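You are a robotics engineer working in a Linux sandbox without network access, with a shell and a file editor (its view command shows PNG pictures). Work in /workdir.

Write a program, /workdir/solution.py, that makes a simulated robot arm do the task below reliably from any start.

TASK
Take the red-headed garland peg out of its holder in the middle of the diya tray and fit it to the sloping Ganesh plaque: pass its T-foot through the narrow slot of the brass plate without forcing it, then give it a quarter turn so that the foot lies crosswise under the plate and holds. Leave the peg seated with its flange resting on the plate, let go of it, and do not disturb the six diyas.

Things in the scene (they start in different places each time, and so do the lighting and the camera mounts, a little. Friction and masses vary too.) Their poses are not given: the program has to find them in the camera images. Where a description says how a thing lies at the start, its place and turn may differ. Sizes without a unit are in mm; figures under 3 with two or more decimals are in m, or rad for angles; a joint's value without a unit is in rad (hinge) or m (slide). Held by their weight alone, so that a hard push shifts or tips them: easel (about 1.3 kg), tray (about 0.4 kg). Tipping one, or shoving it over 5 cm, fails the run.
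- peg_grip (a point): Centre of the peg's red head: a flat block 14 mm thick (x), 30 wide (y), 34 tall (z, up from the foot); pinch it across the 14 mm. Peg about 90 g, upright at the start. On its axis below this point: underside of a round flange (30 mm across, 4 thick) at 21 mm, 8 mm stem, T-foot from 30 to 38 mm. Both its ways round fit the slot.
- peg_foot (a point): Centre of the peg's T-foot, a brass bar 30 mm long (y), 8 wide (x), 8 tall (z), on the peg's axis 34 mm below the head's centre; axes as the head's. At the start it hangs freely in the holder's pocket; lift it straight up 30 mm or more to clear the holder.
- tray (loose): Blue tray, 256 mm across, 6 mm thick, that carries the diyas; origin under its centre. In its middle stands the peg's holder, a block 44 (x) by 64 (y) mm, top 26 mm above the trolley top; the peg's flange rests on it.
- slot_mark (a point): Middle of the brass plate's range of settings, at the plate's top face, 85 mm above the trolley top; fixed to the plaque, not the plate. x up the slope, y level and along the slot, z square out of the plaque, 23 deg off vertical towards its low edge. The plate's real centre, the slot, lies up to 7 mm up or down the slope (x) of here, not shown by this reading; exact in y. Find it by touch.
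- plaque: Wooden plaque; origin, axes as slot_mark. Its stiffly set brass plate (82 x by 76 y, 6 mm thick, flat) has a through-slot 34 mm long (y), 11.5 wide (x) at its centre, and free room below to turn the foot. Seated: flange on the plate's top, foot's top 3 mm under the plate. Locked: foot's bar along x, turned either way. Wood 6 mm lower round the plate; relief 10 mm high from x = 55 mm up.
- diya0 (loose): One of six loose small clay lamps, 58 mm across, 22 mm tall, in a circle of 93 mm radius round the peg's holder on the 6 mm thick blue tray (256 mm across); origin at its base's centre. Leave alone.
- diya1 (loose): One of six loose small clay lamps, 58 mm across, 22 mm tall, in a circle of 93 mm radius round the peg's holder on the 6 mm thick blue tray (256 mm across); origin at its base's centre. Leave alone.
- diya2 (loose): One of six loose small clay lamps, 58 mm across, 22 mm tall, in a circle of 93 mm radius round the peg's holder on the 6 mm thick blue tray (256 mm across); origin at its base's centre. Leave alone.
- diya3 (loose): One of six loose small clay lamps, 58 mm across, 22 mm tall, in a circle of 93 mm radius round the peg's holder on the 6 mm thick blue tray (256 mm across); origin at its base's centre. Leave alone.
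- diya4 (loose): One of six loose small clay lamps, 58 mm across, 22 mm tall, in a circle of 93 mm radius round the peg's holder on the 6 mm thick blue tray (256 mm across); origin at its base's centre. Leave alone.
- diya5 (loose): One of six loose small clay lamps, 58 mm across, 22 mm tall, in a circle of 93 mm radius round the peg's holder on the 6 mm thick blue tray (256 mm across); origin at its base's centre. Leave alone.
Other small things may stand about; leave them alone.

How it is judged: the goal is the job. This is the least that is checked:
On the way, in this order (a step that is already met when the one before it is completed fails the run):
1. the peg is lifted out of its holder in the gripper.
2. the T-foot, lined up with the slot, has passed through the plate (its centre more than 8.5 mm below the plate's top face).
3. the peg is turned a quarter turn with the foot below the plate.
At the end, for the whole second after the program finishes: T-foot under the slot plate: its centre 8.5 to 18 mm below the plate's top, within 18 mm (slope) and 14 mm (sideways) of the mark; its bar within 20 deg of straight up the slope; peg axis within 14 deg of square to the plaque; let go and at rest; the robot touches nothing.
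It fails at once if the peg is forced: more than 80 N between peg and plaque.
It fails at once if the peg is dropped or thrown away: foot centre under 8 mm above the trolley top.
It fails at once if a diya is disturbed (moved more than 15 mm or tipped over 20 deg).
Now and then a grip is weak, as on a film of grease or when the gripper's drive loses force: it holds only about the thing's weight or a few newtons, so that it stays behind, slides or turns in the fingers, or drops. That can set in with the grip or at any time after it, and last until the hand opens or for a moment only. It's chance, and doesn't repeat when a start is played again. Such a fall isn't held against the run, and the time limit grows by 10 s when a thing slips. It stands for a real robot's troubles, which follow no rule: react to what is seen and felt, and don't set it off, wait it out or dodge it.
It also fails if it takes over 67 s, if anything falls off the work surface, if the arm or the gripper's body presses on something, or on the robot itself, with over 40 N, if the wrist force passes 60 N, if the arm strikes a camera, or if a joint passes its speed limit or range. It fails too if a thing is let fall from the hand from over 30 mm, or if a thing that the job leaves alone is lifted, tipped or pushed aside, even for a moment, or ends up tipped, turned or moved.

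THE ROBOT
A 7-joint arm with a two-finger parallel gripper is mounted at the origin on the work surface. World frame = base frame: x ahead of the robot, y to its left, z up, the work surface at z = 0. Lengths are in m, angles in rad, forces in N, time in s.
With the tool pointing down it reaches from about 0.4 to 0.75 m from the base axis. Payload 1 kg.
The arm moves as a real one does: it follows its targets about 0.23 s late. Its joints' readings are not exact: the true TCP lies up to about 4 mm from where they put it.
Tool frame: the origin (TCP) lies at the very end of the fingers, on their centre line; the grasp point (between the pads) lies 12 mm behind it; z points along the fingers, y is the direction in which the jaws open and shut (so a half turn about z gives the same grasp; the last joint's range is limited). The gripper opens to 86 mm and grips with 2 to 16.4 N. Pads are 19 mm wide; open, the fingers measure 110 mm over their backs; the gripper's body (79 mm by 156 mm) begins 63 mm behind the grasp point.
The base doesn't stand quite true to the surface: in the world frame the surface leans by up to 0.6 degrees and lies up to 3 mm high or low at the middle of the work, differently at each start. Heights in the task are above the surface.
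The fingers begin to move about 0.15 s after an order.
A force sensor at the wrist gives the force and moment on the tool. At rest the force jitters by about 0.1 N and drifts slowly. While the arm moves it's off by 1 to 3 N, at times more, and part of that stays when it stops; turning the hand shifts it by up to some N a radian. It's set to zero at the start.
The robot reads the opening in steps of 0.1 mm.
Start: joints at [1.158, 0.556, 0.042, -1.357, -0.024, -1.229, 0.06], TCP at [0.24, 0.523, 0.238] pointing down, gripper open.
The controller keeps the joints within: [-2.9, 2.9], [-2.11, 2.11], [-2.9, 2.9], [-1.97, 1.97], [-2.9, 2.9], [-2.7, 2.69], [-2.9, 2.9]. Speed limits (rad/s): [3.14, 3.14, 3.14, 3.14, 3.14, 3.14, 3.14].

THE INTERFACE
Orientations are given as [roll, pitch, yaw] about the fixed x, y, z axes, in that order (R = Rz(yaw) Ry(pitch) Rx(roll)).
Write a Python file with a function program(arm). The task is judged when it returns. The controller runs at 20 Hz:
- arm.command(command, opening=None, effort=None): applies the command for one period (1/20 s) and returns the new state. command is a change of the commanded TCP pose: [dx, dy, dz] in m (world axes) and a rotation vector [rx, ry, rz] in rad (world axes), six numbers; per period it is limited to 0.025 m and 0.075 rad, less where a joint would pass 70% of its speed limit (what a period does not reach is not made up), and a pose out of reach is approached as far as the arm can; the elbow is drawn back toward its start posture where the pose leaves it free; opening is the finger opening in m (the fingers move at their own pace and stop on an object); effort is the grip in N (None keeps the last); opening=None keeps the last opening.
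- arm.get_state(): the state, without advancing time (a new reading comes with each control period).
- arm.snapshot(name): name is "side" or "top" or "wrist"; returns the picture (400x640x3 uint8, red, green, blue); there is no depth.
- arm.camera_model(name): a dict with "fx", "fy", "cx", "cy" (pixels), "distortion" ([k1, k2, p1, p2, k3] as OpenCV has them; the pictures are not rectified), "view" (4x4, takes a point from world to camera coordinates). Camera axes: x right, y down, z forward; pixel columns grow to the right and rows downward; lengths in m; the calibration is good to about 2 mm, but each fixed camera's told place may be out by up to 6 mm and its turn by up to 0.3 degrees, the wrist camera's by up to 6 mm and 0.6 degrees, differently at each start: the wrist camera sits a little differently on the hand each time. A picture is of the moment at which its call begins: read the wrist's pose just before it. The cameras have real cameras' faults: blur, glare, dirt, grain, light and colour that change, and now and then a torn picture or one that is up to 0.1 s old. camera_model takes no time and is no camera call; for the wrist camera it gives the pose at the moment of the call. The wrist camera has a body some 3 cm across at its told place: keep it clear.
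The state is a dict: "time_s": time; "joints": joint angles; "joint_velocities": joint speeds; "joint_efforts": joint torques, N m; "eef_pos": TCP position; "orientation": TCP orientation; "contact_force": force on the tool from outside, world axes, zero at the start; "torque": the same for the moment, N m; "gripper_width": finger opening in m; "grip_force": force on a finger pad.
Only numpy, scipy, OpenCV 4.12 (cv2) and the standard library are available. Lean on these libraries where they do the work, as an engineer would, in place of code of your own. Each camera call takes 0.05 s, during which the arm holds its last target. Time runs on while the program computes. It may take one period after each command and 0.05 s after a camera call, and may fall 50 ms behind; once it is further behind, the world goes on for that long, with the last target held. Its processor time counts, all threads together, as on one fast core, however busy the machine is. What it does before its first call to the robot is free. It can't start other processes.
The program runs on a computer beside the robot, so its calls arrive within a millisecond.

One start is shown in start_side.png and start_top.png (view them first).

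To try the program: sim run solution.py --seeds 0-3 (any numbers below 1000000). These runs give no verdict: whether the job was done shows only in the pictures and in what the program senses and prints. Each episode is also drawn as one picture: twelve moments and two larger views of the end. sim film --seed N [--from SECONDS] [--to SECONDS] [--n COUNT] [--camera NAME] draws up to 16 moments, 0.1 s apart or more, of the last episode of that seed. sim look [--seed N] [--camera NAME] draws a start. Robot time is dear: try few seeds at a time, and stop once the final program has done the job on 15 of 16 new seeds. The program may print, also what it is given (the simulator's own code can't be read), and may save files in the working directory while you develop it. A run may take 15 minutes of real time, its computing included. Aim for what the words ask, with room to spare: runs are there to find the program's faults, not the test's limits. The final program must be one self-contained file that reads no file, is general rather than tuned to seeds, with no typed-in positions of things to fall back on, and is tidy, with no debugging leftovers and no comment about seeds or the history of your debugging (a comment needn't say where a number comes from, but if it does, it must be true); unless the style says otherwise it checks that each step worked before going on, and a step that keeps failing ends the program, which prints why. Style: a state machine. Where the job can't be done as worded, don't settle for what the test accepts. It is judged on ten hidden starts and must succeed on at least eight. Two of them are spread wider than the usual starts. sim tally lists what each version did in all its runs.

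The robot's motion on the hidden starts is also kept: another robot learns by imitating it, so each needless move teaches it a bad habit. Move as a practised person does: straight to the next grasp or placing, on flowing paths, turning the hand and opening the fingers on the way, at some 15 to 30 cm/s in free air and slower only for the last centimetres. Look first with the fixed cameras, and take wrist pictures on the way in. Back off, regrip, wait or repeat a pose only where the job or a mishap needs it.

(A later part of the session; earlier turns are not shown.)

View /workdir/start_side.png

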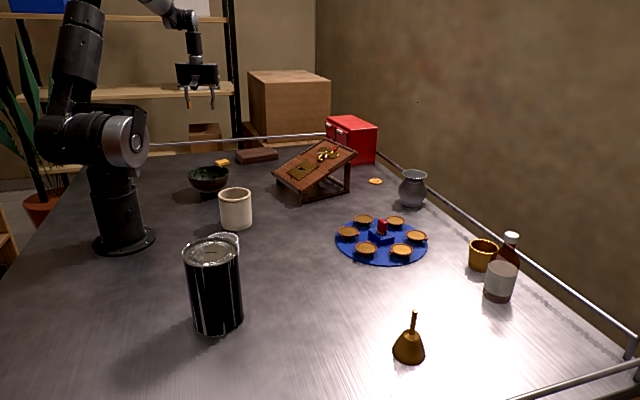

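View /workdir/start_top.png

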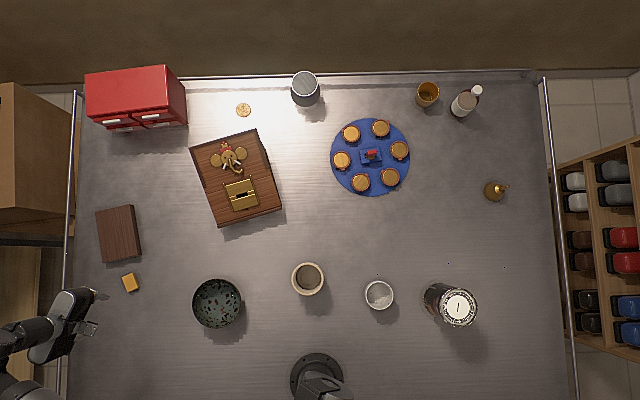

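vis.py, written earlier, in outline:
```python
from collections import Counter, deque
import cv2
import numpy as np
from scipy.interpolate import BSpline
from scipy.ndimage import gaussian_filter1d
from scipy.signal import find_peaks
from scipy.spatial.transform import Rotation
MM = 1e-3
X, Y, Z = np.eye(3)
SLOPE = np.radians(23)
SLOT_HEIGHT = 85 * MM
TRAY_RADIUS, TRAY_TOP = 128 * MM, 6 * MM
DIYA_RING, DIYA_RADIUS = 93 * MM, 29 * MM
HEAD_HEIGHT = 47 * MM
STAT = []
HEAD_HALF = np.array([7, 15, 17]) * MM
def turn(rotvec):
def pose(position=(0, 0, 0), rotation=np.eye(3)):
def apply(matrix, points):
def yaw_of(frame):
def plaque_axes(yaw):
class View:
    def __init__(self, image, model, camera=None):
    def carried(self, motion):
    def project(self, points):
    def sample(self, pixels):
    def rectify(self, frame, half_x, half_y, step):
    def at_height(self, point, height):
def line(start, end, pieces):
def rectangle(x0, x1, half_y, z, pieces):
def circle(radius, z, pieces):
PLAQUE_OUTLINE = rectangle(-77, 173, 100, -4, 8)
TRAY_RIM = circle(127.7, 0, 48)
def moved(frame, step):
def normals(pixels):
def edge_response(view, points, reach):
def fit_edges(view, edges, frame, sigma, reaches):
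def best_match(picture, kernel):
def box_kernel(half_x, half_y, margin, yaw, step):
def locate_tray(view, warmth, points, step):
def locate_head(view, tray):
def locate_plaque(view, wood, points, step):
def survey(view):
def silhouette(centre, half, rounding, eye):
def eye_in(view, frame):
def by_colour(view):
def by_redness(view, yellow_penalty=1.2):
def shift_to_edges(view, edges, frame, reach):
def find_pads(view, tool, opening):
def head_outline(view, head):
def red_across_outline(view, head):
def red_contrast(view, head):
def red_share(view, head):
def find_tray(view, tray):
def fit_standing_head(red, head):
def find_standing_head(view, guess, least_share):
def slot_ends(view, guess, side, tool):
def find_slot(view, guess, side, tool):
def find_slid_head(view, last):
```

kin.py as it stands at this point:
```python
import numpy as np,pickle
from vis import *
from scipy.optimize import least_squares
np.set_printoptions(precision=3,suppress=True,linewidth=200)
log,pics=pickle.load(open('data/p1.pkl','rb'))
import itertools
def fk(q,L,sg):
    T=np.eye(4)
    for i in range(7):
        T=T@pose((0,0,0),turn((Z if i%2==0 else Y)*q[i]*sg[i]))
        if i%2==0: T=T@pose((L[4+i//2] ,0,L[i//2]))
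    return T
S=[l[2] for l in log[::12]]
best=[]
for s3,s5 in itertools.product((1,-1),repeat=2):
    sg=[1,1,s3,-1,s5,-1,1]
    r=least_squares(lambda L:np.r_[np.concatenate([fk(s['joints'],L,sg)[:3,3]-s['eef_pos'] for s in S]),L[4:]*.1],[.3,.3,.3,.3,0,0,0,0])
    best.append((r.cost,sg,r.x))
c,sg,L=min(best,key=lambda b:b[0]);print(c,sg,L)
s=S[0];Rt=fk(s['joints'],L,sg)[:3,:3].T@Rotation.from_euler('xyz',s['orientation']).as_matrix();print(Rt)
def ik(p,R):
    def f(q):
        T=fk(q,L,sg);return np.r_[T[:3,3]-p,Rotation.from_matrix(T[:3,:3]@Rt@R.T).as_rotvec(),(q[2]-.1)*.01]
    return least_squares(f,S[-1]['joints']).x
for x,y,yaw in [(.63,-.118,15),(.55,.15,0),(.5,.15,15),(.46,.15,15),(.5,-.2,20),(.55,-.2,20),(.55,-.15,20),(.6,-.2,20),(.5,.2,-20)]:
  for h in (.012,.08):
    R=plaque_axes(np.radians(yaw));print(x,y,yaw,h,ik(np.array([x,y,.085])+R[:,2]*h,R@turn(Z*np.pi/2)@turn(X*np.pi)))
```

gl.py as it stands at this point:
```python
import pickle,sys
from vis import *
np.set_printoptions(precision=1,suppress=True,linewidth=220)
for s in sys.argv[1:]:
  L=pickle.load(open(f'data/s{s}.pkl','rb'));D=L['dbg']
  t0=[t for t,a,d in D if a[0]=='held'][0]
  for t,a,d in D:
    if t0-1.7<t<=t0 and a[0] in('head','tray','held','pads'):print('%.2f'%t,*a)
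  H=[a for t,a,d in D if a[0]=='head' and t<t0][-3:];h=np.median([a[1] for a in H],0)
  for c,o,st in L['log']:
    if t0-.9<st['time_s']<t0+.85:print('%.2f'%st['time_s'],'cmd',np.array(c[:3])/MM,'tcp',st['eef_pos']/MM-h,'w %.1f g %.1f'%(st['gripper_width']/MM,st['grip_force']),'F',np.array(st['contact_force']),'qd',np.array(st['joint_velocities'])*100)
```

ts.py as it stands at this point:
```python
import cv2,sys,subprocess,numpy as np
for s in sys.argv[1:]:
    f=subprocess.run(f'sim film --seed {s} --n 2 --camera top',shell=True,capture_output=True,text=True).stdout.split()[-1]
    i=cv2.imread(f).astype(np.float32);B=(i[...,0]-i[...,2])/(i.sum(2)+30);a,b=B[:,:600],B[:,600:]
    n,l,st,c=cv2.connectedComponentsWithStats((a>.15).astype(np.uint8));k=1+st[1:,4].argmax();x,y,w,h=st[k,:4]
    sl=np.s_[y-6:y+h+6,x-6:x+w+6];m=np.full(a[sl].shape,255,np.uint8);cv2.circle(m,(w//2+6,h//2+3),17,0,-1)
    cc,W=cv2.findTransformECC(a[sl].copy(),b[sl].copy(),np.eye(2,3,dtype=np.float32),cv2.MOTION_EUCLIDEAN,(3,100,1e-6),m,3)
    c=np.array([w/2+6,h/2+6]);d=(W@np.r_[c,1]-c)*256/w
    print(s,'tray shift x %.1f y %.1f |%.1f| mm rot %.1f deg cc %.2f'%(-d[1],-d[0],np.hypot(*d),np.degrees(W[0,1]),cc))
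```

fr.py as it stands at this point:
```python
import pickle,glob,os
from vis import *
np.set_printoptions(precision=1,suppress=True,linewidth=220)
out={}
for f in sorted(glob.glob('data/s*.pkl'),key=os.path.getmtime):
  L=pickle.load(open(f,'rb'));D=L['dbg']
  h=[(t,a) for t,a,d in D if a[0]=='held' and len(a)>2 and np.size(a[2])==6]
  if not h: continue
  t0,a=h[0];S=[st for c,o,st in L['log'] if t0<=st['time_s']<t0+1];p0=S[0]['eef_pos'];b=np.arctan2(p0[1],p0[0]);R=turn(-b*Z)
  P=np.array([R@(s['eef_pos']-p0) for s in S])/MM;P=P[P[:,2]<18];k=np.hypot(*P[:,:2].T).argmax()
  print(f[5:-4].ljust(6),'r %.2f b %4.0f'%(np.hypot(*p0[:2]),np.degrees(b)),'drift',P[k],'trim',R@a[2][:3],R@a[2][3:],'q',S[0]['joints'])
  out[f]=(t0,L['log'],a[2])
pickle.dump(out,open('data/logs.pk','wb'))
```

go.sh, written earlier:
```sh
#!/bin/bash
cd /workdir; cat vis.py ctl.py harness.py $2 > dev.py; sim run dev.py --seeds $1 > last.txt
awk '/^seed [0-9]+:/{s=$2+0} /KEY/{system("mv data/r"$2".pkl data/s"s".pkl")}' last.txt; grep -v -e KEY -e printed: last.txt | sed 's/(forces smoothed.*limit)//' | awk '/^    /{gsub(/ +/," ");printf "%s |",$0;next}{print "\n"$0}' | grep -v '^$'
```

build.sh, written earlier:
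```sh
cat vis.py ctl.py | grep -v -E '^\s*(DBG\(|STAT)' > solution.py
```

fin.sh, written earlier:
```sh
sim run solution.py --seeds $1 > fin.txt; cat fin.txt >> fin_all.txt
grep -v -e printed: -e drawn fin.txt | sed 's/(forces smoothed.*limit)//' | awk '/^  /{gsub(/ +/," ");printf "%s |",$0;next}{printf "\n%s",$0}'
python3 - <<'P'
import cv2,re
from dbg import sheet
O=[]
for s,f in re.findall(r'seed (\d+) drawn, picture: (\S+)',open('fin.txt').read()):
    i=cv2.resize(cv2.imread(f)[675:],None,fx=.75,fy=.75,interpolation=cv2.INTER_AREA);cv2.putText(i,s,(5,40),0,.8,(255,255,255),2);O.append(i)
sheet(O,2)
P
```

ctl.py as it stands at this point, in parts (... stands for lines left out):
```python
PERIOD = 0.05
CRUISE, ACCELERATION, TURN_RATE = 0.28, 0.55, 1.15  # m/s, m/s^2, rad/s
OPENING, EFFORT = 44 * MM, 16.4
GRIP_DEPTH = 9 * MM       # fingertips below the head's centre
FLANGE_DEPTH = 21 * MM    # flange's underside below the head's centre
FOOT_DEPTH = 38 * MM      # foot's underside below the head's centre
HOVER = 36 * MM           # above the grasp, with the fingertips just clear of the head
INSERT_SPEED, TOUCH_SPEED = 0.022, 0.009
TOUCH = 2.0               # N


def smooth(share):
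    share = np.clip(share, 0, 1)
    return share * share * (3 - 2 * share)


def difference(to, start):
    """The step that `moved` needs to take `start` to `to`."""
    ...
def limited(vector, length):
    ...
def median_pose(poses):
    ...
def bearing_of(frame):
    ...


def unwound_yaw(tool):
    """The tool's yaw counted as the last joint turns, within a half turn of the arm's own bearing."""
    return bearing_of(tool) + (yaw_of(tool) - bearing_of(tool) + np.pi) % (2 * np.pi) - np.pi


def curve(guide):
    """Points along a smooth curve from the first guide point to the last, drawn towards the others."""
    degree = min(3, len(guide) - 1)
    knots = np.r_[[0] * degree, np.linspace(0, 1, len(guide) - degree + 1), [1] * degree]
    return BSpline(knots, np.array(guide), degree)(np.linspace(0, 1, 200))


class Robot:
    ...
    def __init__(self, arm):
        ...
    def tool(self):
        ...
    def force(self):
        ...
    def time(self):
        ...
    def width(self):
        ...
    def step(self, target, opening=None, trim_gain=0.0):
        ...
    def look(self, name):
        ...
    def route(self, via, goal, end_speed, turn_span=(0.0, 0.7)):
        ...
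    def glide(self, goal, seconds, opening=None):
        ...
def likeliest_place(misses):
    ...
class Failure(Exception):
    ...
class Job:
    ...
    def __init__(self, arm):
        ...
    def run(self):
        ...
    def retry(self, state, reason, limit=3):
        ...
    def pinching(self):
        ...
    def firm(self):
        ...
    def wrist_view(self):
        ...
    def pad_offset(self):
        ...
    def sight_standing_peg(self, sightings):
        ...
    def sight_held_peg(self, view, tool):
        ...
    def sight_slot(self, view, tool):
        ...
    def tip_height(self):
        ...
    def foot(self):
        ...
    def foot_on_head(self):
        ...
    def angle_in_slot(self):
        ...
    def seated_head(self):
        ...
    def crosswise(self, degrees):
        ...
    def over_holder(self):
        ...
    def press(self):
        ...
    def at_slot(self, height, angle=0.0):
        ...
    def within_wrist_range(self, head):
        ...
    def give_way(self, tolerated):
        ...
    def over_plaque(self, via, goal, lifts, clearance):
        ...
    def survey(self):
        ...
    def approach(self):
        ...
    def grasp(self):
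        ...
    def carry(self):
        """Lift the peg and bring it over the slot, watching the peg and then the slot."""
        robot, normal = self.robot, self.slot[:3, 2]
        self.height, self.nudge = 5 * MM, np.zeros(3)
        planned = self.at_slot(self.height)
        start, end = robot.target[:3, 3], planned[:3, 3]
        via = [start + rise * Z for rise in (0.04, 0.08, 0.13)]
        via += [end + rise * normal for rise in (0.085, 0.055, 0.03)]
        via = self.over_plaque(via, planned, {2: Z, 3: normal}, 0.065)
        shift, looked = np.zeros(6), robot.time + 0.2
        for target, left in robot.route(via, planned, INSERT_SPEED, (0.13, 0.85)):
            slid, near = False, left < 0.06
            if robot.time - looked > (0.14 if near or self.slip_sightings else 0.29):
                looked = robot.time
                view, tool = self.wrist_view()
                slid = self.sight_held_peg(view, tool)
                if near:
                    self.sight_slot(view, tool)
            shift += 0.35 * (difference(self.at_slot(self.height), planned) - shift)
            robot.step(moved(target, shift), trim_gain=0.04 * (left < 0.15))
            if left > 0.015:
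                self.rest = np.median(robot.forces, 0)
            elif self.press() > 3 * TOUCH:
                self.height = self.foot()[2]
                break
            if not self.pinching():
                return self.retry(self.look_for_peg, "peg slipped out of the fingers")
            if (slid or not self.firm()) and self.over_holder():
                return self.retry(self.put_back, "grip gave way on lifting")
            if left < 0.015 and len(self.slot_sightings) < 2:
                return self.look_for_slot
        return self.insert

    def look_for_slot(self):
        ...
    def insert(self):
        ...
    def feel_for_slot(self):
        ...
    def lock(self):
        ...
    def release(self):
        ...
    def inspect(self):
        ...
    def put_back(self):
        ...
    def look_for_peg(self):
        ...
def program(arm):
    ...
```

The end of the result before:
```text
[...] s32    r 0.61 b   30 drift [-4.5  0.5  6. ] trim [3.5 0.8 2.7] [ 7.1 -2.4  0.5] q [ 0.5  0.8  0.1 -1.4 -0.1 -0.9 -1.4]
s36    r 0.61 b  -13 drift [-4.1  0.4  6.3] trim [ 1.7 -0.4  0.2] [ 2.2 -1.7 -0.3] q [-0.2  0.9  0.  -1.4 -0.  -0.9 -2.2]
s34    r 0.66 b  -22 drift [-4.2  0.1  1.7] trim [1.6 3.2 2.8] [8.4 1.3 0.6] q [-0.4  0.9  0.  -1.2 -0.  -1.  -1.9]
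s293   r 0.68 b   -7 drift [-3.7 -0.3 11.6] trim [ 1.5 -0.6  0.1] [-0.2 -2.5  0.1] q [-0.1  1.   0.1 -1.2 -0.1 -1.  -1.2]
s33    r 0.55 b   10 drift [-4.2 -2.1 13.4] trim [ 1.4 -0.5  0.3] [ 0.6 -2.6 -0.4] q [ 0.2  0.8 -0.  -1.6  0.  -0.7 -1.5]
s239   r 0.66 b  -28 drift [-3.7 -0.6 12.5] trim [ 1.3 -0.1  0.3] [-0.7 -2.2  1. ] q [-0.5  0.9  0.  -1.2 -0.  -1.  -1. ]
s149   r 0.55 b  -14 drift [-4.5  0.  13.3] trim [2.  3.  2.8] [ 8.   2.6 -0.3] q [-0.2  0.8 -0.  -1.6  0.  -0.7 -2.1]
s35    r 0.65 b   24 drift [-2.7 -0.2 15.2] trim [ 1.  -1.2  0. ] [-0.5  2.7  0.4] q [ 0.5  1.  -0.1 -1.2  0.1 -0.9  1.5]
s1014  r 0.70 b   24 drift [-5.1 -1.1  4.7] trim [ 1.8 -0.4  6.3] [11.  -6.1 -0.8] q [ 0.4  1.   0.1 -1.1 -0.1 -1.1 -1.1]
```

```bash
cd /workdir; cat > fr2.py <<'P'
import pickle
from vis import *
np.set_printoptions(precision=1,suppress=True,linewidth=220)
O=pickle.load(open('data/logs.pk','rb'));T=np.arange(0,.86,.05);A=[]
for f,(t0,log,tr) in O.items():
  S=[st for c,o,st in log if t0<=st['time_s']<t0+1];p0=S[0]['eef_pos'];R=turn(-np.arctan2(p0[1],p0[0])*Z);R0=Rotation.from_euler('xyz',S[0]['orientation'])
  t=[s['time_s']-t0 for s in S]
  P=np.array([np.r_[R@(s['eef_pos']-p0),R@(Rotation.from_euler('xyz',s['orientation'])*R0.inv()).as_rotvec(),(s['joints']-S[0]['joints'])[1::2]] for s in S])/MM
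  if P[-1,2]>40:A.append(np.array([np.interp(T,t,c) for c in P.T]).T)
print(np.c_[T*100,np.median(A,0),np.std(A,0)[:,:3]])
P
python3 fr2.py
```

```text
[[   0.     0.     0.     0.     0.     0.     0.     0.     0.     0.     0.     0.     0. ]
 [   5.     0.    -0.    -0.    -0.1    0.1   -0.1    0.     0.1   -0.2    0.     0.1    0. ]
 [  10.     0.    -0.    -0.    -0.1    0.2   -0.1   -0.    -0.    -0.2    0.1    0.2    0. ]
 [  15.     0.    -0.    -0.    -0.1    0.3    0.    -0.1   -0.    -0.3    0.1    0.3    0. ]
 [  20.     0.    -0.    -0.    -0.1    0.4    0.1   -0.2   -0.1   -0.4    0.1    0.4    0. ]
 [  25.     0.    -0.    -0.    -0.1    0.6    0.1   -0.2   -0.    -0.5    0.2    0.5    0. ]
 [  30.    -0.3   -0.     0.    -0.1    2.     0.3   -0.1    0.3   -2.4    0.7    0.6    0. ]
 [  35.    -2.3    0.1    0.1    0.4    7.5   -0.2   -0.8   -0.8   -7.7    0.8    0.8    0.3]
 [  40.    -3.7    0.2    1.8    0.6   11.3   -0.3   -3.7   -1.   -14.     0.6    1.     1.1]
 [  45.    -4.     0.1    6.3    0.5   11.3   -0.2  -10.3   -0.7  -21.6    0.8    1.1    1.5]
 [  50.    -4.2   -0.    12.5    0.2   11.2   -0.1  -19.2    1.3  -32.     0.5    1.1    1.3]
 [  55.    -3.9   -0.1   20.1    0.1   10.5   -0.3  -29.4    5.9  -44.6    0.4    1.1    1. ]
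 [  60.    -3.5   -0.2   27.9    0.1    9.3   -0.4  -39.3   10.3  -57.6    0.9    1.3    0.8]
 [  65.    -1.6   -0.2   36.    -0.1    3.8   -0.3  -49.3   16.2  -68.1    0.7    1.6    0.7]
 [  70.    -1.1   -0.    43.6    0.3    3.2   -0.2  -58.8   22.   -83.3    0.5    1.7    0.6]
 [  75.    -2.4    0.2   52.2    0.6    7.    -0.3  -69.6   27.5 -103.3    0.4    1.6    0.6]
 [  80.    -2.6    0.1   64.     0.4    6.    -0.4  -84.4   34.2 -123.7    0.4    1.5    0.7]
 [  85.    -2.8   -0.6   76.6   -0.7   -1.3   -0.6 -102.5   38.8 -139.2    0.9    2.4    0.9]]
```

```bash
cd /workdir; python3 kin.py | head -1; cp ctl.py ctl_v21.bak; python3 - <<'P'
s=open('ctl.py').read()
s=s.replace('''TOUCH = 2.0               # N
''','''TOUCH = 2.0               # N
SHOULDER_HEIGHT = 0.36
SHOULDER_LAG = 0.011      # rad that the shoulder falls behind when it reverses
''')
s=s.replace('''def curve(guide):''','''def shoulder_raised(tool, angle):
    """The tool's pose with the whole arm swung up about the shoulder."""
    swing = turn(angle * turn(bearing_of(tool) * Z) @ -Y)
    return pose(SHOULDER_HEIGHT * Z, swing) @ pose(-SHOULDER_HEIGHT * Z) @ tool


def curve(guide):''')
s=s.replace('''        shift, looked = np.zeros(6), robot.time + 0.2
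''','''        shift, began, looked = np.zeros(6), robot.time, robot.time + 0.2
''')
s=s.replace('''            robot.step(moved(target, shift), trim_gain=0.04 * (left < 0.15))
''','''            # A head start for the shoulder keeps the lift straight, so that the foot does not drag the tray.
            lead = SHOULDER_LAG * (1 - smooth((robot.time - began - 0.3) / 0.4))
            robot.step(shoulder_raised(moved(target, shift), lead), trim_gain=0.04 * (left < 0.15))
''')
open('ctl.py','w').write(s)
P
./go.sh 1014; ./go.sh 1000; python3 gl.py 1014 1000 | grep -A16 held | cut -c1-110; python3 ts.py 1014 1000; sim tally | tail -2
```

```text
0.000982341220691241 [1, 1, 1, -1, 1, -1, 1] [ 0.25   0.454  0.37   0.256  0.015 -0.001  0.026  0.025]
seed 1014: ran (13.9 s)
  peaks : {'wrist_N': 4.85, 'joint_speed': 0.35}
 0.0 s survey | 0.0 s approach | 2.9 s grasp | 4.0 s carry | 7.3 s insert | 9.6 s lock | 11.5 s release | 12.4 s inspect | Peg seated, locked and let go. |
seed 1014 drawn, picture: /workdir/pics/film_64_1014.png
1 run
seed 1000: ran (14.55 s)
  peaks : {'wrist_N': 2.63, 'joint_speed': 0.34}
 0.0 s survey | 0.0 s approach | 3.2 s grasp | 4.2 s carry | 7.3 s insert | 10.2 s lock | 12.2 s release | 13.1 s inspect | Peg seated, locked and let go. |
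seed 1000 drawn, picture: /workdir/pics/film_65_1000.png
1 run
3.95 held [-0.2  0.  -8. ] [ 1.8  0.3  6.3 12.5 -1.2 -0.8]
3.10 cmd [ 0.1  0.1 -4.4] tcp [-1.   0.4 32.7] w 44.0 g 0.0 F [-0.3  1.4  0.8] qd [ 3.5  6.6 -2.4 -1.9  0.3  8
3.15 cmd [ 0.1 -0.1 -4.6] tcp [-1.2  1.1 29.8] w 44.0 g 0.0 F [-0.3  1.7  1.2] qd [ 3.2  8.3 -2.5 -2.6  0.1  9
3.20 cmd [ 0.1 -0.1 -4.5] tcp [-1.5  1.5 26.2] w 44.0 g 0.0 F [0.2 1.1 0.7] qd [ 2.6  9.8 -2.9 -3.3 -0.  11.4 
3.25 cmd [ 0.1 -0.2 -4.2] tcp [-1.7  1.7 22.2] w 44.0 g 0.0 F [-0.3  0.7  0.2] qd [ 1.8 10.8 -2.7 -3.5 -0.1 12
3.30 cmd [ 0.2 -0.2 -3.8] tcp [-1.9  1.6 17.9] w 44.0 g 0.0 F [-0.5  1.1 -0.1] qd [ 1.4 11.2 -2.8 -3.4 -0.1 12
3.35 cmd [ 0.2 -0.1 -3.3] tcp [-2.   1.6 13.5] w 44.0 g 0.0 F [-0.6  0.6  0.2] qd [ 1.2 11.4 -2.6 -3.5  0.2 13
3.40 cmd [ 0.2 -0.1 -2.6] tcp [-2.1  1.6  9.2] w 44.0 g 0.0 F [-0.9  0.8  0.6] qd [ 1.1 10.7 -2.3 -3.  -0.2 12
3.45 cmd [ 0.2 -0.1 -1.7] tcp [-2.1  1.5  5.2] w 44.0 g 0.0 F [0.4 0.9 0.5] qd [ 1.  10.1 -2.2 -2.7  0.  11.7 
3.50 cmd [ 0.2 -0.1 -0.7] tcp [-2.1  1.5  1.6] w 44.0 g 0.0 F [0.6 0.6 0.3] qd [ 0.7  8.7 -2.  -2.2  0.1 10.6 
3.55 cmd [ 0.2 -0.1 -0.1] tcp [-2.1  1.3 -1.5] w 44.0 g 0.0 F [-0.2  1.   1. ] qd [ 0.5  7.1 -1.5 -1.7 -2.3  8
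3.60 cmd [ 0.2 -0.1 -0.1] tcp [-1.8  1.  -3.9] w 44.0 g 0.0 F [-0.1  0.9  0.6] qd [ 0.2  5.6 -1.6 -1.  -0.5  6
3.65 cmd [ 0.1 -0.1 -0.1] tcp [-1.6  0.8 -5.5] w 40.0 g 0.0 F [0.5 0.8 0.7] qd [ 0.4  3.8 -1.5 -0.2 -0.5  4.6 
3.70 cmd [ 0.1 -0.  -0. ] tcp [-1.2  0.6 -6.5] w 32.8 g 0.0 F [-0.2  0.9  0.8] qd [ 0.3  2.4 -1.2  0.2 -0.4  3
3.75 cmd [ 0.1 -0.  -0. ] tcp [-0.9  0.5 -7. ] w 26.0 g 0.0 F [0.5 0.9 0.7] qd [ 0.2  1.5 -1.3  0.1 -0.2  2.2 
3.80 cmd [ 0.  -0.  -0.1] tcp [-0.8  0.4 -7.4] w 21.6 g 0.0 F [0.3 0.5 1. ] qd [ 0.3  1.  -1.  -0.2 -0.1  1.4 
3.85 cmd [0. 0. 0.] tcp [-0.7  0.3 -7.8] w 18.1 g 0.0 F [0.3 0.6 0.6] qd [ 0.3  0.9 -0.8 -0.1  0.1  0.9 -0.1]
--
4.25 held [-1.1  0.  -8. ] [ 1.8 -0.1  6.3 12.4  0.2 -1.2]
3.40 cmd [ 0.   0.  -4.4] tcp [-0.1 -0.2 32.6] w 44.0 g 0.0 F [0.8 0.5 1.3] qd [ 0.3  5.5 -3.1 -3.2  1.1 10.  
3.45 cmd [-0.   0.1 -4.6] tcp [ 0.  -0.6 29.8] w 44.0 g 0.0 F [-0.3  0.4  1.4] qd [ 0.6  7.3 -3.6 -4.   0.5 10
3.50 cmd [-0.   0.1 -4.5] tcp [-0.  -1.  26.3] w 44.0 g 0.0 F [-0.4 -0.2  1.1] qd [ 1.2  9.1 -3.3 -4.6  0.4 12
3.55 cmd [-0.   0.1 -4.3] tcp [-0.3 -0.9 22.3] w 44.0 g 0.0 F [-0.5 -0.2  1.3] qd [ 2.5  9.9 -2.8 -4.5  0.1 13
3.60 cmd [ 0.   0.1 -3.9] tcp [-0.6 -0.3 18. ] w 44.0 g 0.0 F [0.2 0.3 0.7] qd [ 3.  10.5 -2.3 -4.8  0.2 13.8 
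3.65 cmd [ 0.1  0.  -3.3] tcp [-1.   0.4 13.6] w 44.0 g 0.0 F [-0.2  0.3  1.2] qd [ 3.  10.5 -2.1 -4.3  0.3 13
3.70 cmd [ 0.1 -0.1 -2.6] tcp [-1.3  1.1  9.3] w 44.0 g 0.0 F [-0.  -0.1  0.5] qd [ 2.7 10.3 -2.2 -4.1  0.1 13
3.75 cmd [ 0.1 -0.1 -1.7] tcp [-1.5  1.6  5.2] w 44.0 g 0.0 F [-0.7  0.8  0.2] qd [ 2.   9.6 -2.1 -3.4  0.1 12
3.80 cmd [ 0.1 -0.2 -0.7] tcp [-1.7  1.8  1.6] w 44.0 g 0.0 F [-0.7  0.6  0.3] qd [ 1.7  8.4 -2.2 -2.6 -0.1 10
3.85 cmd [ 0.2 -0.2 -0.1] tcp [-1.7  1.8 -1.5] w 44.0 g 0.0 F [-0.2  0.3  1. ] qd [ 1.2  7.  -2.  -2.  -0.   8
3.90 cmd [ 0.2 -0.2 -0.1] tcp [-1.7  1.8 -4. ] w 44.0 g 0.0 F [-0.1  0.4  0. ] qd [ 0.8  5.3 -1.8 -1.1 -0.1  6
3.95 cmd [ 0.1 -0.2 -0.1] tcp [-1.6  1.8 -5.6] w 40.0 g 0.0 F [0.2 0.5 0.8] qd [ 0.6  3.4 -1.6 -0.5 -0.1  4.8 
4.00 cmd [ 0.1 -0.1 -0. ] tcp [-1.3  1.7 -6.6] w 32.8 g 0.0 F [0.6 0.2 1.1] qd [ 0.6  2.1 -1.5  0.3  0.   3.5 
4.05 cmd [ 0.1 -0.1 -0. ] tcp [-1.   1.6 -7.1] w 26.0 g 0.0 F [0.2 0.8 0.9] qd [ 0.4  1.4 -1.2  0.3 -0.1  2.6 
4.10 cmd [ 0.1 -0.1 -0. ] tcp [-0.8  1.5 -7.4] w 21.6 g 0.0 F [0.2 0.5 1. ] qd [ 0.2  1.  -1.3 -0.1  0.   1.6 
4.15 cmd [0. 0. 0.] tcp [-0.7  1.3 -7.7] w 18.1 g 0.0 F [0.  0.8 0.7] qd [ 0.2  0.8 -0.9 -0.2  0.1  1.3  0. ]
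1014 tray shift x -0.2 y -0.0 |0.2| mm rot 0.0 deg cc 1.00
1000 tray shift x -0.2 y -0.0 |0.2| mm rot -0.0 deg cc 1.00
version 21, solution.py as it stands: 16 runs, on seeds 1000-1015; peak wrist force 9 N, highest fall 0 mm, largest shift of a thing to be left alone 5 mm
version 22, dev.py: 2 runs, on seeds 1000,1014; peak wrist force 5 N, highest fall 0 mm, largest shift of a thing to be left alone 0 mm
```

```bash
cd /workdir; python3 fr.py | tail -2; sed -i 's/^SHOULDER_HEIGHT = 0.36$/SHOULDER_HEIGHT = 0.36    # roughly/' ctl.py; bash build.sh; diff solution_v21.bak solution.py; bash fin.sh 2000-2007; python3 ts.py $(seq 2000 2007); sim tally | tail -1
```

View /workdir/m.png

```text
s1014  r 0.70 b   24 drift [-1.2 -1.1  4.7] trim [ 1.8 -0.4  6.3] [11.  -6.1 -0.8] q [ 0.4  1.   0.1 -1.1 -0.1 -1.1 -1.1]
s1000  r 0.71 b   16 drift [-2.2 -0.4  0.8] trim [ 1.7 -0.6  6.3] [11.9 -3.3 -1.2] q [ 0.3  1.   0.2 -1.  -0.1 -1.1 -1.4]
447a448,449
> SHOULDER_HEIGHT = 0.36    # roughly
> SHOULDER_LAG = 0.011      # rad that the shoulder falls behind when it reverses
476a479,484
> def shoulder_raised(tool, angle):
>     """The tool's pose with the whole arm swung up about the shoulder."""
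>     swing = turn(angle * turn(bearing_of(tool) * Z) @ -Y)
>     return pose(SHOULDER_HEIGHT * Z, swing) @ pose(-SHOULDER_HEIGHT * Z) @ tool
> 
> 
818c826
<         shift, looked = np.zeros(6), robot.time + 0.2
---
>         shift, began, looked = np.zeros(6), robot.time, robot.time + 0.2
828c836,838
<             robot.step(moved(target, shift), trim_gain=0.04 * (left < 0.15))
---
>             # A head start for the shoulder keeps the lift straight, so that the foot does not drag the tray.
>             lead = SHOULDER_LAG * (1 - smooth((robot.time - began - 0.3) / 0.4))
>             robot.step(shoulder_raised(moved(target, shift), lead), trim_gain=0.04 * (left < 0.15))

seed 2000: ran (14.55 s) peaks : {'wrist_N': 6.78, 'joint_speed': 0.34} | 0.0 s survey | 0.0 s approach | 2.5 s grasp | 3.5 s carry | 7.2 s insert | 10.2 s lock | 12.2 s release | 13.1 s inspect | Peg seated, locked and let go. |
seed 2001: ran (40.15 s) peaks : {'wrist_N': 7.36, 'joint_speed': 0.42} | 0.0 s survey | 0.0 s approach | 3.2 s grasp | 4.2 s carry | 7.7 s insert | foot landed on the plate | 10.0 s feel_for_slot | 11.7 s insert | foot landed on the plate | 12.6 s feel_for_slot | 14.2 s insert | foot landed on the plate | 15.4 s feel_for_slot | 17.1 s insert | foot landed on the plate | 17.6 s feel_for_slot | 19.3 s insert | foot landed on the plate | 20.2 s feel_for_slot | 21.9 s insert | foot landed on the plate | 22.6 s feel_for_slot | 24.2 s insert | foot landed on the plate | 24.9 s feel_for_slot | 26.6 s insert | foot landed on the plate | 27.3 s feel_for_slot | 28.9 s insert | foot landed on the plate | 29.8 s feel_for_slot | 31.4 s insert | foot landed on the plate | 32.1 s feel_for_slot | 33.8 s insert | foot landed on the plate | 34.3 s feel_for_slot | 36.0 s insert | foot landed on the plate | 36.6 s feel_for_slot | 38.3 s insert | Stopped: foot landed on the plate |
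seed 2002: ran (14.65 s) peaks : {'wrist_N': 8.0, 'joint_speed': 0.45} | 0.0 s survey | 0.0 s approach | 3.0 s grasp | 4.0 s carry | 7.5 s insert | 10.3 s lock | 12.2 s release | 13.2 s inspect | Peg seated, locked and let go. |
seed 2003: ran (14.35 s) peaks : {'wrist_N': 7.36, 'joint_speed': 0.46} | 0.0 s survey | 0.0 s approach | 3.1 s grasp | 4.2 s carry | 7.5 s insert | 9.9 s lock | 11.9 s release | 12.9 s inspect | Peg seated, locked and let go. |
seed 2004: ran (14.9 s) peaks : {'wrist_N': 5.76, 'joint_speed': 0.39} | 0.0 s survey | 0.0 s approach | 3.1 s grasp | 4.2 s carry | 7.5 s insert | 10.6 s lock | 12.5 s release | 13.4 s inspect | Peg seated, locked and let go. |
seed 2005: ran (14.9 s) peaks : {'wrist_N': 7.39, 'joint_speed': 0.41} | 0.0 s survey | 0.0 s approach | 4.0 s grasp | 5.0 s carry | 8.1 s insert | 10.6 s lock | 12.5 s release | 13.4 s inspect | Peg seated, locked and let go. |
seed 2006: ran (15.85 s) peaks : {'wrist_N': 8.11, 'joint_speed': 0.34} | 0.0 s survey | 0.0 s approach | 4.0 s grasp | 5.1 s carry | 8.4 s insert | 11.5 s lock | 13.4 s release | 14.4 s inspect | Peg seated, locked and let go. |
seed 2007: ran (14.95 s) peaks : {'wrist_N': 4.12, 'joint_speed': 0.54} | 0.0 s survey | 0.0 s approach | 3.1 s grasp | 4.2 s carry | 7.6 s insert | 10.6 s lock | 12.6 s release | 13.5 s inspect | Peg seated, locked and let go. |
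8 run2000 tray shift x 0.2 y -0.2 |0.3| mm rot 0.1 deg cc 1.00
2001 tray shift x 0.1 y 0.3 |0.4| mm rot -0.0 deg cc 0.95
2002 tray shift x -2.6 y -3.2 |4.1| mm rot -0.3 deg cc 1.00
2003 tray shift x 0.6 y 1.8 |1.9| mm rot 0.0 deg cc 0.91
2004 tray shift x 0.3 y -0.2 |0.3| mm rot -0.1 deg cc 1.00
2005 tray shift x -0.0 y 0.0 |0.0| mm rot -0.0 deg cc 1.00
2006 tray shift x -0.0 y 0.0 |0.1| mm rot -0.0 deg cc 1.00
2007 tray shift x -0.1 y -0.1 |0.2| mm rot 0.0 deg cc 1.00
version 23, solution.py as it stands: 8 runs, on seeds 2000-2007; peak wrist force 8 N, highest fall 0 mm, largest shift of a thing to be left alone 0 mm
```

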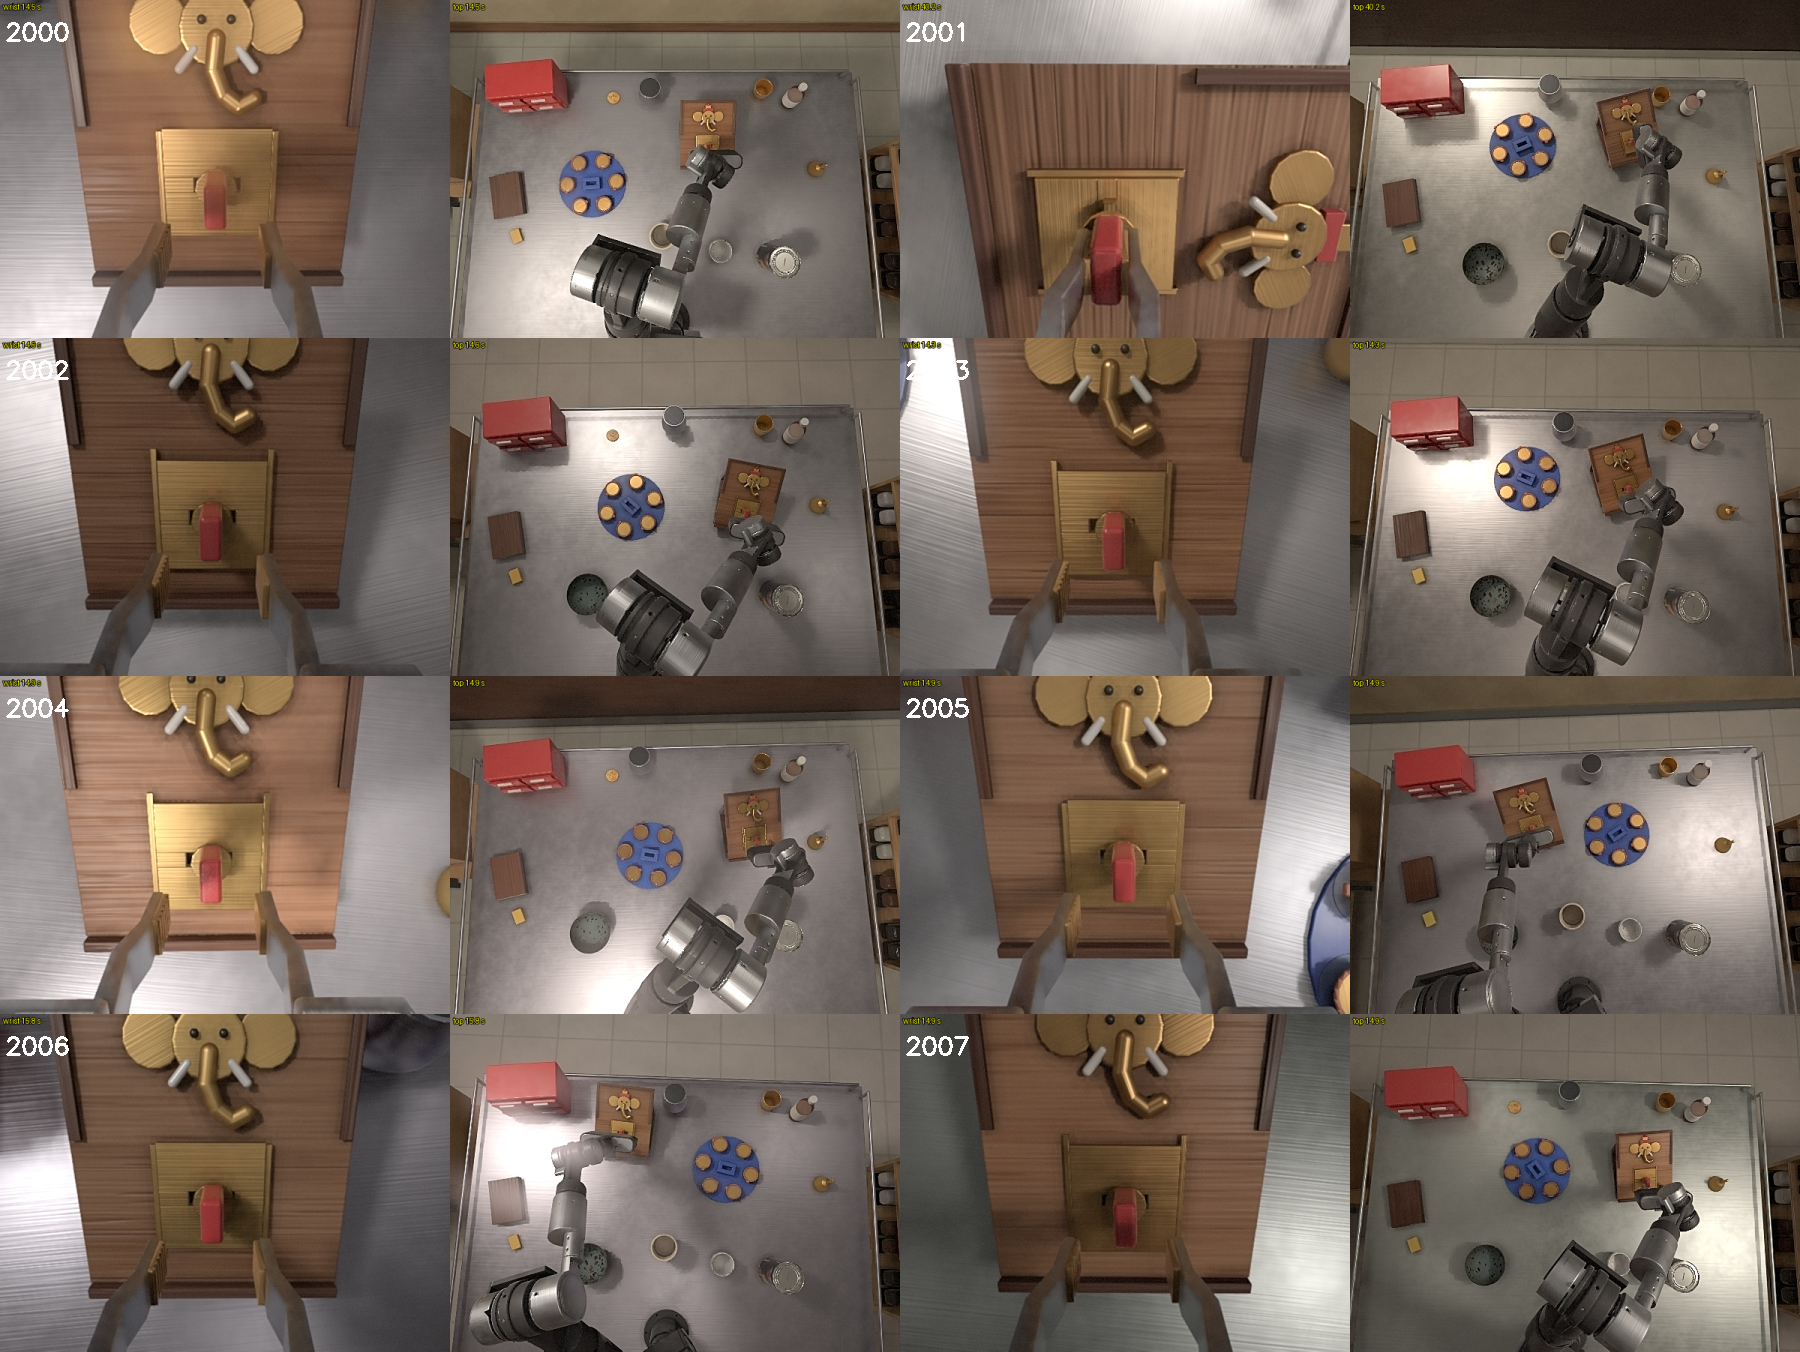

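```bash
cd /workdir; cp $(sim film --seed 2001 --from 6.5 --to 15.5 --n 16 --camera wrist | awk '{print $2}') f.png; cat lg.py show.py
```

View /workdir/f.png

```text
import sys,pickle,numpy as np
np.set_printoptions(precision=2,suppress=True,linewidth=200)
L=pickle.load(open(f'data/s{sys.argv[1]}.pkl','rb'))
for c,o,s in L['log'][::int(sys.argv[4]) if len(sys.argv)>4 else 1]:
    if float(sys.argv[2])<=s['time_s']<=float(sys.argv[3]):print('%.2f'%s['time_s'],(c[:3]*1e3).round(1),(s['eef_pos']*1e3).round(1),s['contact_force'].round(1),'%.1f %.1f'%(s['gripper_width']*1e3,s['grip_force']),s['joints'])
import sys,pickle,re
from vis import *
from dbg import *
np.set_printoptions(precision=1,suppress=True,linewidth=200)
L=pickle.load(open(f'data/s{sys.argv[1]}.pkl','rb'));O=[];pat=sys.argv[2] if len(sys.argv)>2 else '.'
for t,a,d in L['dbg']:
    if re.match(pat,a[0]):print('%.2f'%t,*[round(float(x),2) if isinstance(x,float) else x for x in a])
    if d:
        n,st,m,im=L['pics'][d[0]];i=draw(View(im,m,d[1]),im,d[2],(215,140,405,390),1.6);cv2.putText(i,'%.2f'%t,(3,15),0,.5,(255,255,255));O.append(i)
if O:sheet(O[-30:],6)
```

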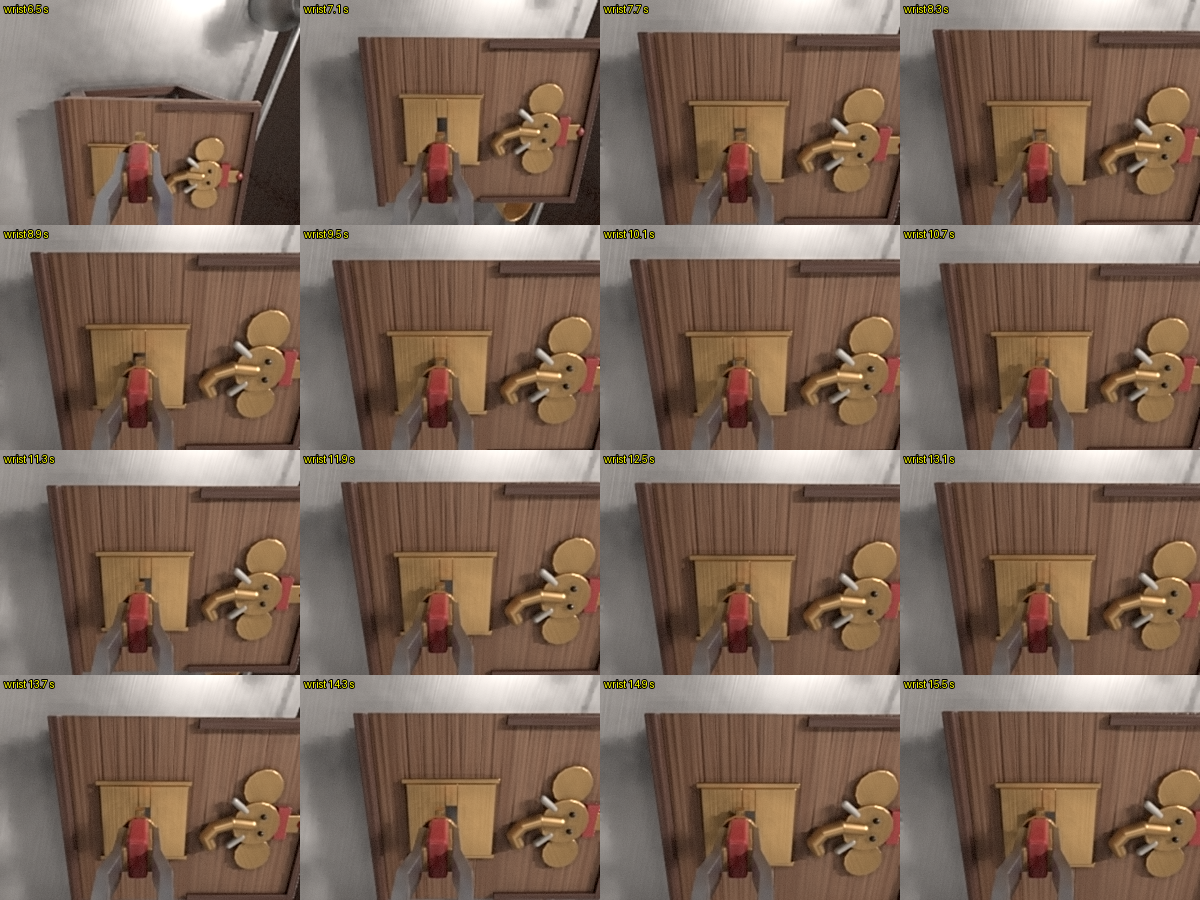

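```bash
cd /workdir; cat > i6.py <<'P'
_r=Job.retry
Job.retry=lambda j,s,r,limit=3:_r(j,s,r,min(limit,4))
P
./go.sh 2001 i6.py; ./go.sh 1008-1009 i6.py; python3 show.py 2001 'slot|foot|touch|ins|held|pads|head' | head -230
```

```text
seed 2001: ran (15.3 s)
  peaks : {'wrist_N': 3.83, 'joint_speed': 0.42}
 0.0 s survey | 0.0 s approach | 3.2 s grasp | 4.2 s carry | 7.8 s insert | 10.9 s lock | 12.9 s release | 13.8 s inspect | Peg seated, locked and let go. |
seed 2001 drawn, picture: /workdir/pics/film_74_2001.png
1 run
seed 1008: ran (13.9 s)
  peaks : {'wrist_N': 7.0, 'joint_speed': 0.46}
 0.0 s survey | 0.0 s approach | 2.6 s grasp | 3.7 s carry | 6.9 s insert | 9.6 s lock | 11.5 s release | 12.4 s inspect | Peg seated, locked and let go. |
seed 1009: ran (15.6 s)
  peaks : {'wrist_N': 11.86, 'joint_speed': 0.39}
 0.0 s survey | 0.0 s approach | 4.1 s grasp | 5.2 s carry | 8.8 s insert | 11.2 s lock | 13.2 s release | 14.2 s inspect | Peg seated, locked and let go. |
seed 1008 drawn, picture: /workdir/pics/film_76_1008.png
seed 1009 drawn, picture: /workdir/pics/film_76_1009.png
2 run
2.20 pads [-2.6 -3.8 -1.8] 1
2.20 head [665.2 162.5  39.6] 27.22
2.35 pads [-3.7 -3.9 -1.8] 1
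2.35 head [667.4 163.9  39. ] 26.11
2.50 pads [-3.9 -3.8 -1.3] 1
2.50 head [666.9 164.9  39.1] 26.34
2.65 pads [-4.7 -4.  -0.4] 1
2.65 head [667.1 165.4  39.5] 27.22
2.80 pads [-4.4 -4.  -0.8] 1
2.80 head [667.1 166.   40.2] 28.34
2.95 pads [-3.2 -4.2 -2.3] 1
2.95 head [667.  166.   40.3] 27.71
3.10 pads [-3.9 -4.1 -1.5] 1
3.10 head [666.7 166.3  40.1] 27.7
4.25 held [-0.2  0.  -8. ] [ 2.8  2.1  2.8  8.2  2.  -1.3]
6.75 slot [ 665.1 -242.5   82. ] 16.28 1 tcp [ 10.6  29.7 114. ]
6.90 slot [ 666.8 -243.    78.8] 16.02 1 tcp [  4.8  11.4 111.7]
6.90 foot None
7.05 slot [ 666.  -242.4   80.8] 15.91 1 tcp [ 0.   6.2 90.5]
7.05 foot 1.0
7.20 slot [ 666.6 -242.6   79.8] 15.86 1 tcp [-0.4  4.3 74.2]
7.20 foot 0.86
7.35 slot [ 666.3 -242.3   81. ] 15.91 1 tcp [-0.9  3.1 59.9]
7.35 foot 1.04
7.50 slot [ 666.5 -242.4   80.5] 15.92 1 tcp [ 0.5  4.1 51. ]
7.50 foot 0.99
7.65 slot [ 666.5 -242.3   80.6] 15.91 1 tcp [ 0.8  3.6 45. ]
7.65 foot 1.03
7.80 ins 3.9 [0.8 3.6 9.7] [0.1 0.3 0. ]
7.85 ins 3.9 [0.9 3.4 8.7] [ 0.1 -0.1  0.1]
7.90 ins 3.9 [0.9 3.2 7.8] [-0.1  0.3 -0.4]
7.95 ins 3.9 [0.9 3.1 7. ] [ 0.1  0.  -0.3]
8.00 foot None
8.05 ins 3.9 [0.7 2.9 6. ] [0.  0.2 0.1]
8.10 ins 3.9 [0.7 2.6 5.8] [-0.2  0.1  0.1]
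8.15 ins 3.9 [0.8 2.5 5.6] [-0.  -0.2  0.2]
8.20 ins 3.9 [0.8 2.4 5.5] [-0.   0.1 -0.2]
8.25 slot [ 664.1 -237.3   82.6] 15.82 1 tcp [ 0.8 -3.7 33.4]
8.25 foot None
8.30 ins 3.9 [0.8 2.2 5.3] [-0.  -0.  -0.1]
8.35 ins 3.9 [0.8 2.1 5.2] [-0.2 -0.1 -0.1]
8.40 ins 3.9 [0.8 2.1 5.1] [-0.1 -0.  -0.3]
8.45 ins 3.9 [0.8 2.  5. ] [ 0.   0.1 -0.1]
8.50 foot None
8.55 ins 3.9 [0.8 2.  4.8] [-0.2  0.   0.2]
8.60 ins 3.9 [0.8 1.9 4.7] [-0.1 -0.2  0.1]
8.65 ins 3.9 [0.8 1.8 4.7] [-0.1 -0.1  0. ]
8.70 ins 3.9 [0.8 1.8 4.6] [-0.1 -0.1 -0.2]
8.75 foot None
8.80 ins 3.9 [0.8 1.7 4.5] [ 0.2  0.2 -0. ]
8.85 ins 3.9 [0.8 1.7 4.4] [ 0.1  0.2 -0.1]
8.90 ins 3.9 [0.8 1.6 4.4] [-0.   0.1  0. ]
8.95 ins 3.9 [0.8 1.6 4.3] [-0.  -0.1 -0. ]
9.00 slot [ 664.4 -237.6   82.4] 15.86 1 tcp [ 0.8 -4.1 32.4]
9.00 foot None
9.05 ins 3.9 [0.9 1.5 4. ] [ 0.1  0.1 -0. ]
9.10 ins 2.8 [0.8 1.4 4. ] [-0.2 -0.1 -0.1]
9.15 ins 1.7 [0.8 1.4 3.9] [-0.1  0.1 -0.1]
9.20 ins 1.25 [0.8 1.4 3.8] [ 0.2 -0.2  0.2]
9.25 ins 0.8 [0.8 1.3 3.5] [-0.1  0.2  0.2]
9.30 ins 0.35 [0.6 1.2 2.8] [0.4 0.5 0.2]
9.35 ins -0.1 [0.3 1.  2.2] [0.3 0.3 0.3]
9.40 ins -0.55 [0.1 0.9 1.7] [-0.3 -0.  -0. ]
9.45 ins -1.0 [0.1 0.7 1.2] [ 0.3 -0.1  0.3]
9.50 ins -1.45 [0.  0.6 0.7] [0.3 0.3 0.1]
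9.55 ins -1.9 [-0.   0.4  0.3] [ 0.6  0.3 -0.1]
9.60 ins -2.35 [-0.2  0.2 -0.2] [0.3 0.4 0. ]
9.65 ins -2.8 [-0.3  0.  -0.6] [-0.3  0.3  0. ]
9.70 ins -3.25 [-0.3 -0.1 -1. ] [ 0.2 -0.1  0.1]
9.75 ins -3.7 [-0.4 -0.2 -1.4] [-0.  -0.   0.1]
9.80 ins -4.15 [-0.5 -0.4 -1.8] [ 0.3  0.1 -0. ]
9.85 ins -4.6 [-0.6 -0.5 -2.2] [ 0.3 -0.  -0.1]
9.90 ins -5.05 [-0.7 -0.7 -2.6] [ 0.2  0.1 -0.2]
9.95 ins -5.5 [-0.8 -0.8 -3.1] [ 0.1 -0.2 -0.2]
10.00 ins -6.6 [-0.9 -0.9 -3.5] [-0.  -0.3 -0.1]
10.05 ins -7.7 [-1.  -1.1 -3.9] [ 0.4 -0.4 -0.5]
10.10 ins -8.8 [-1.1 -1.3 -4.4] [ 0.1 -0.1 -0.4]
10.15 ins -9.9 [-1.2 -1.4 -5. ] [ 0.3  0.6 -0.2]
10.20 ins -11.0 [-1.3 -1.5 -5.9] [0.4 0.8 0.1]
10.25 ins -12.1 [-1.3 -1.5 -6.9] [0.5 0.9 0.2]
10.30 ins -13.2 [-1.3 -1.5 -7.8] [1.1 0.9 0.3]
10.35 ins -14.3 [-1.3 -1.6 -8.8] [1.  0.9 0.7]
10.40 ins -14.75 [-1.3 -1.6 -9.8] [0.5 0.8 0.1]
10.45 ins -15.2 [ -1.3  -1.6 -11. ] [0.9 0.9 0.6]
10.50 ins -15.65 [ -1.4  -1.6 -12. ] [1.1 0.7 0.5]
10.55 ins -16.1 [ -1.4  -1.7 -12.8] [1.1 0.9 0.5]
10.60 ins -16.55 [ -1.5  -2.1 -13.5] [ 0.9  0.  -0.1]
10.65 ins -17.0 [ -1.5  -2.6 -13.9] [ 1.2 -0.2  0.1]
10.70 ins -17.45 [ -1.5  -2.9 -14.3] [ 0.7 -0.3  0.4]
10.75 ins -17.9 [ -1.5  -2.6 -14.8] [0.9 0.  0.3]
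10.80 ins -18.35 [ -1.5  -2.2 -15.4] [ 1.3 -0.2 -0.1]
10.85 ins -18.8 [ -1.5  -1.9 -16. ] [ 0.9 -0.3  0.3]
10.90 ins -19.25 [ -1.5  -1.9 -16.3] [0.8 0.6 2.6]
10.95 touch [ -1.5  -2.1 -16.3] 13.65 20 [  0.    0.6 -38. ]
13.90 head [ 657.8 -245.    99.8] -74.9
13.95 head [ 657.5 -245.    99.7] -75.6
14.00 head [ 657.6 -245.    99.8] -74.67
```

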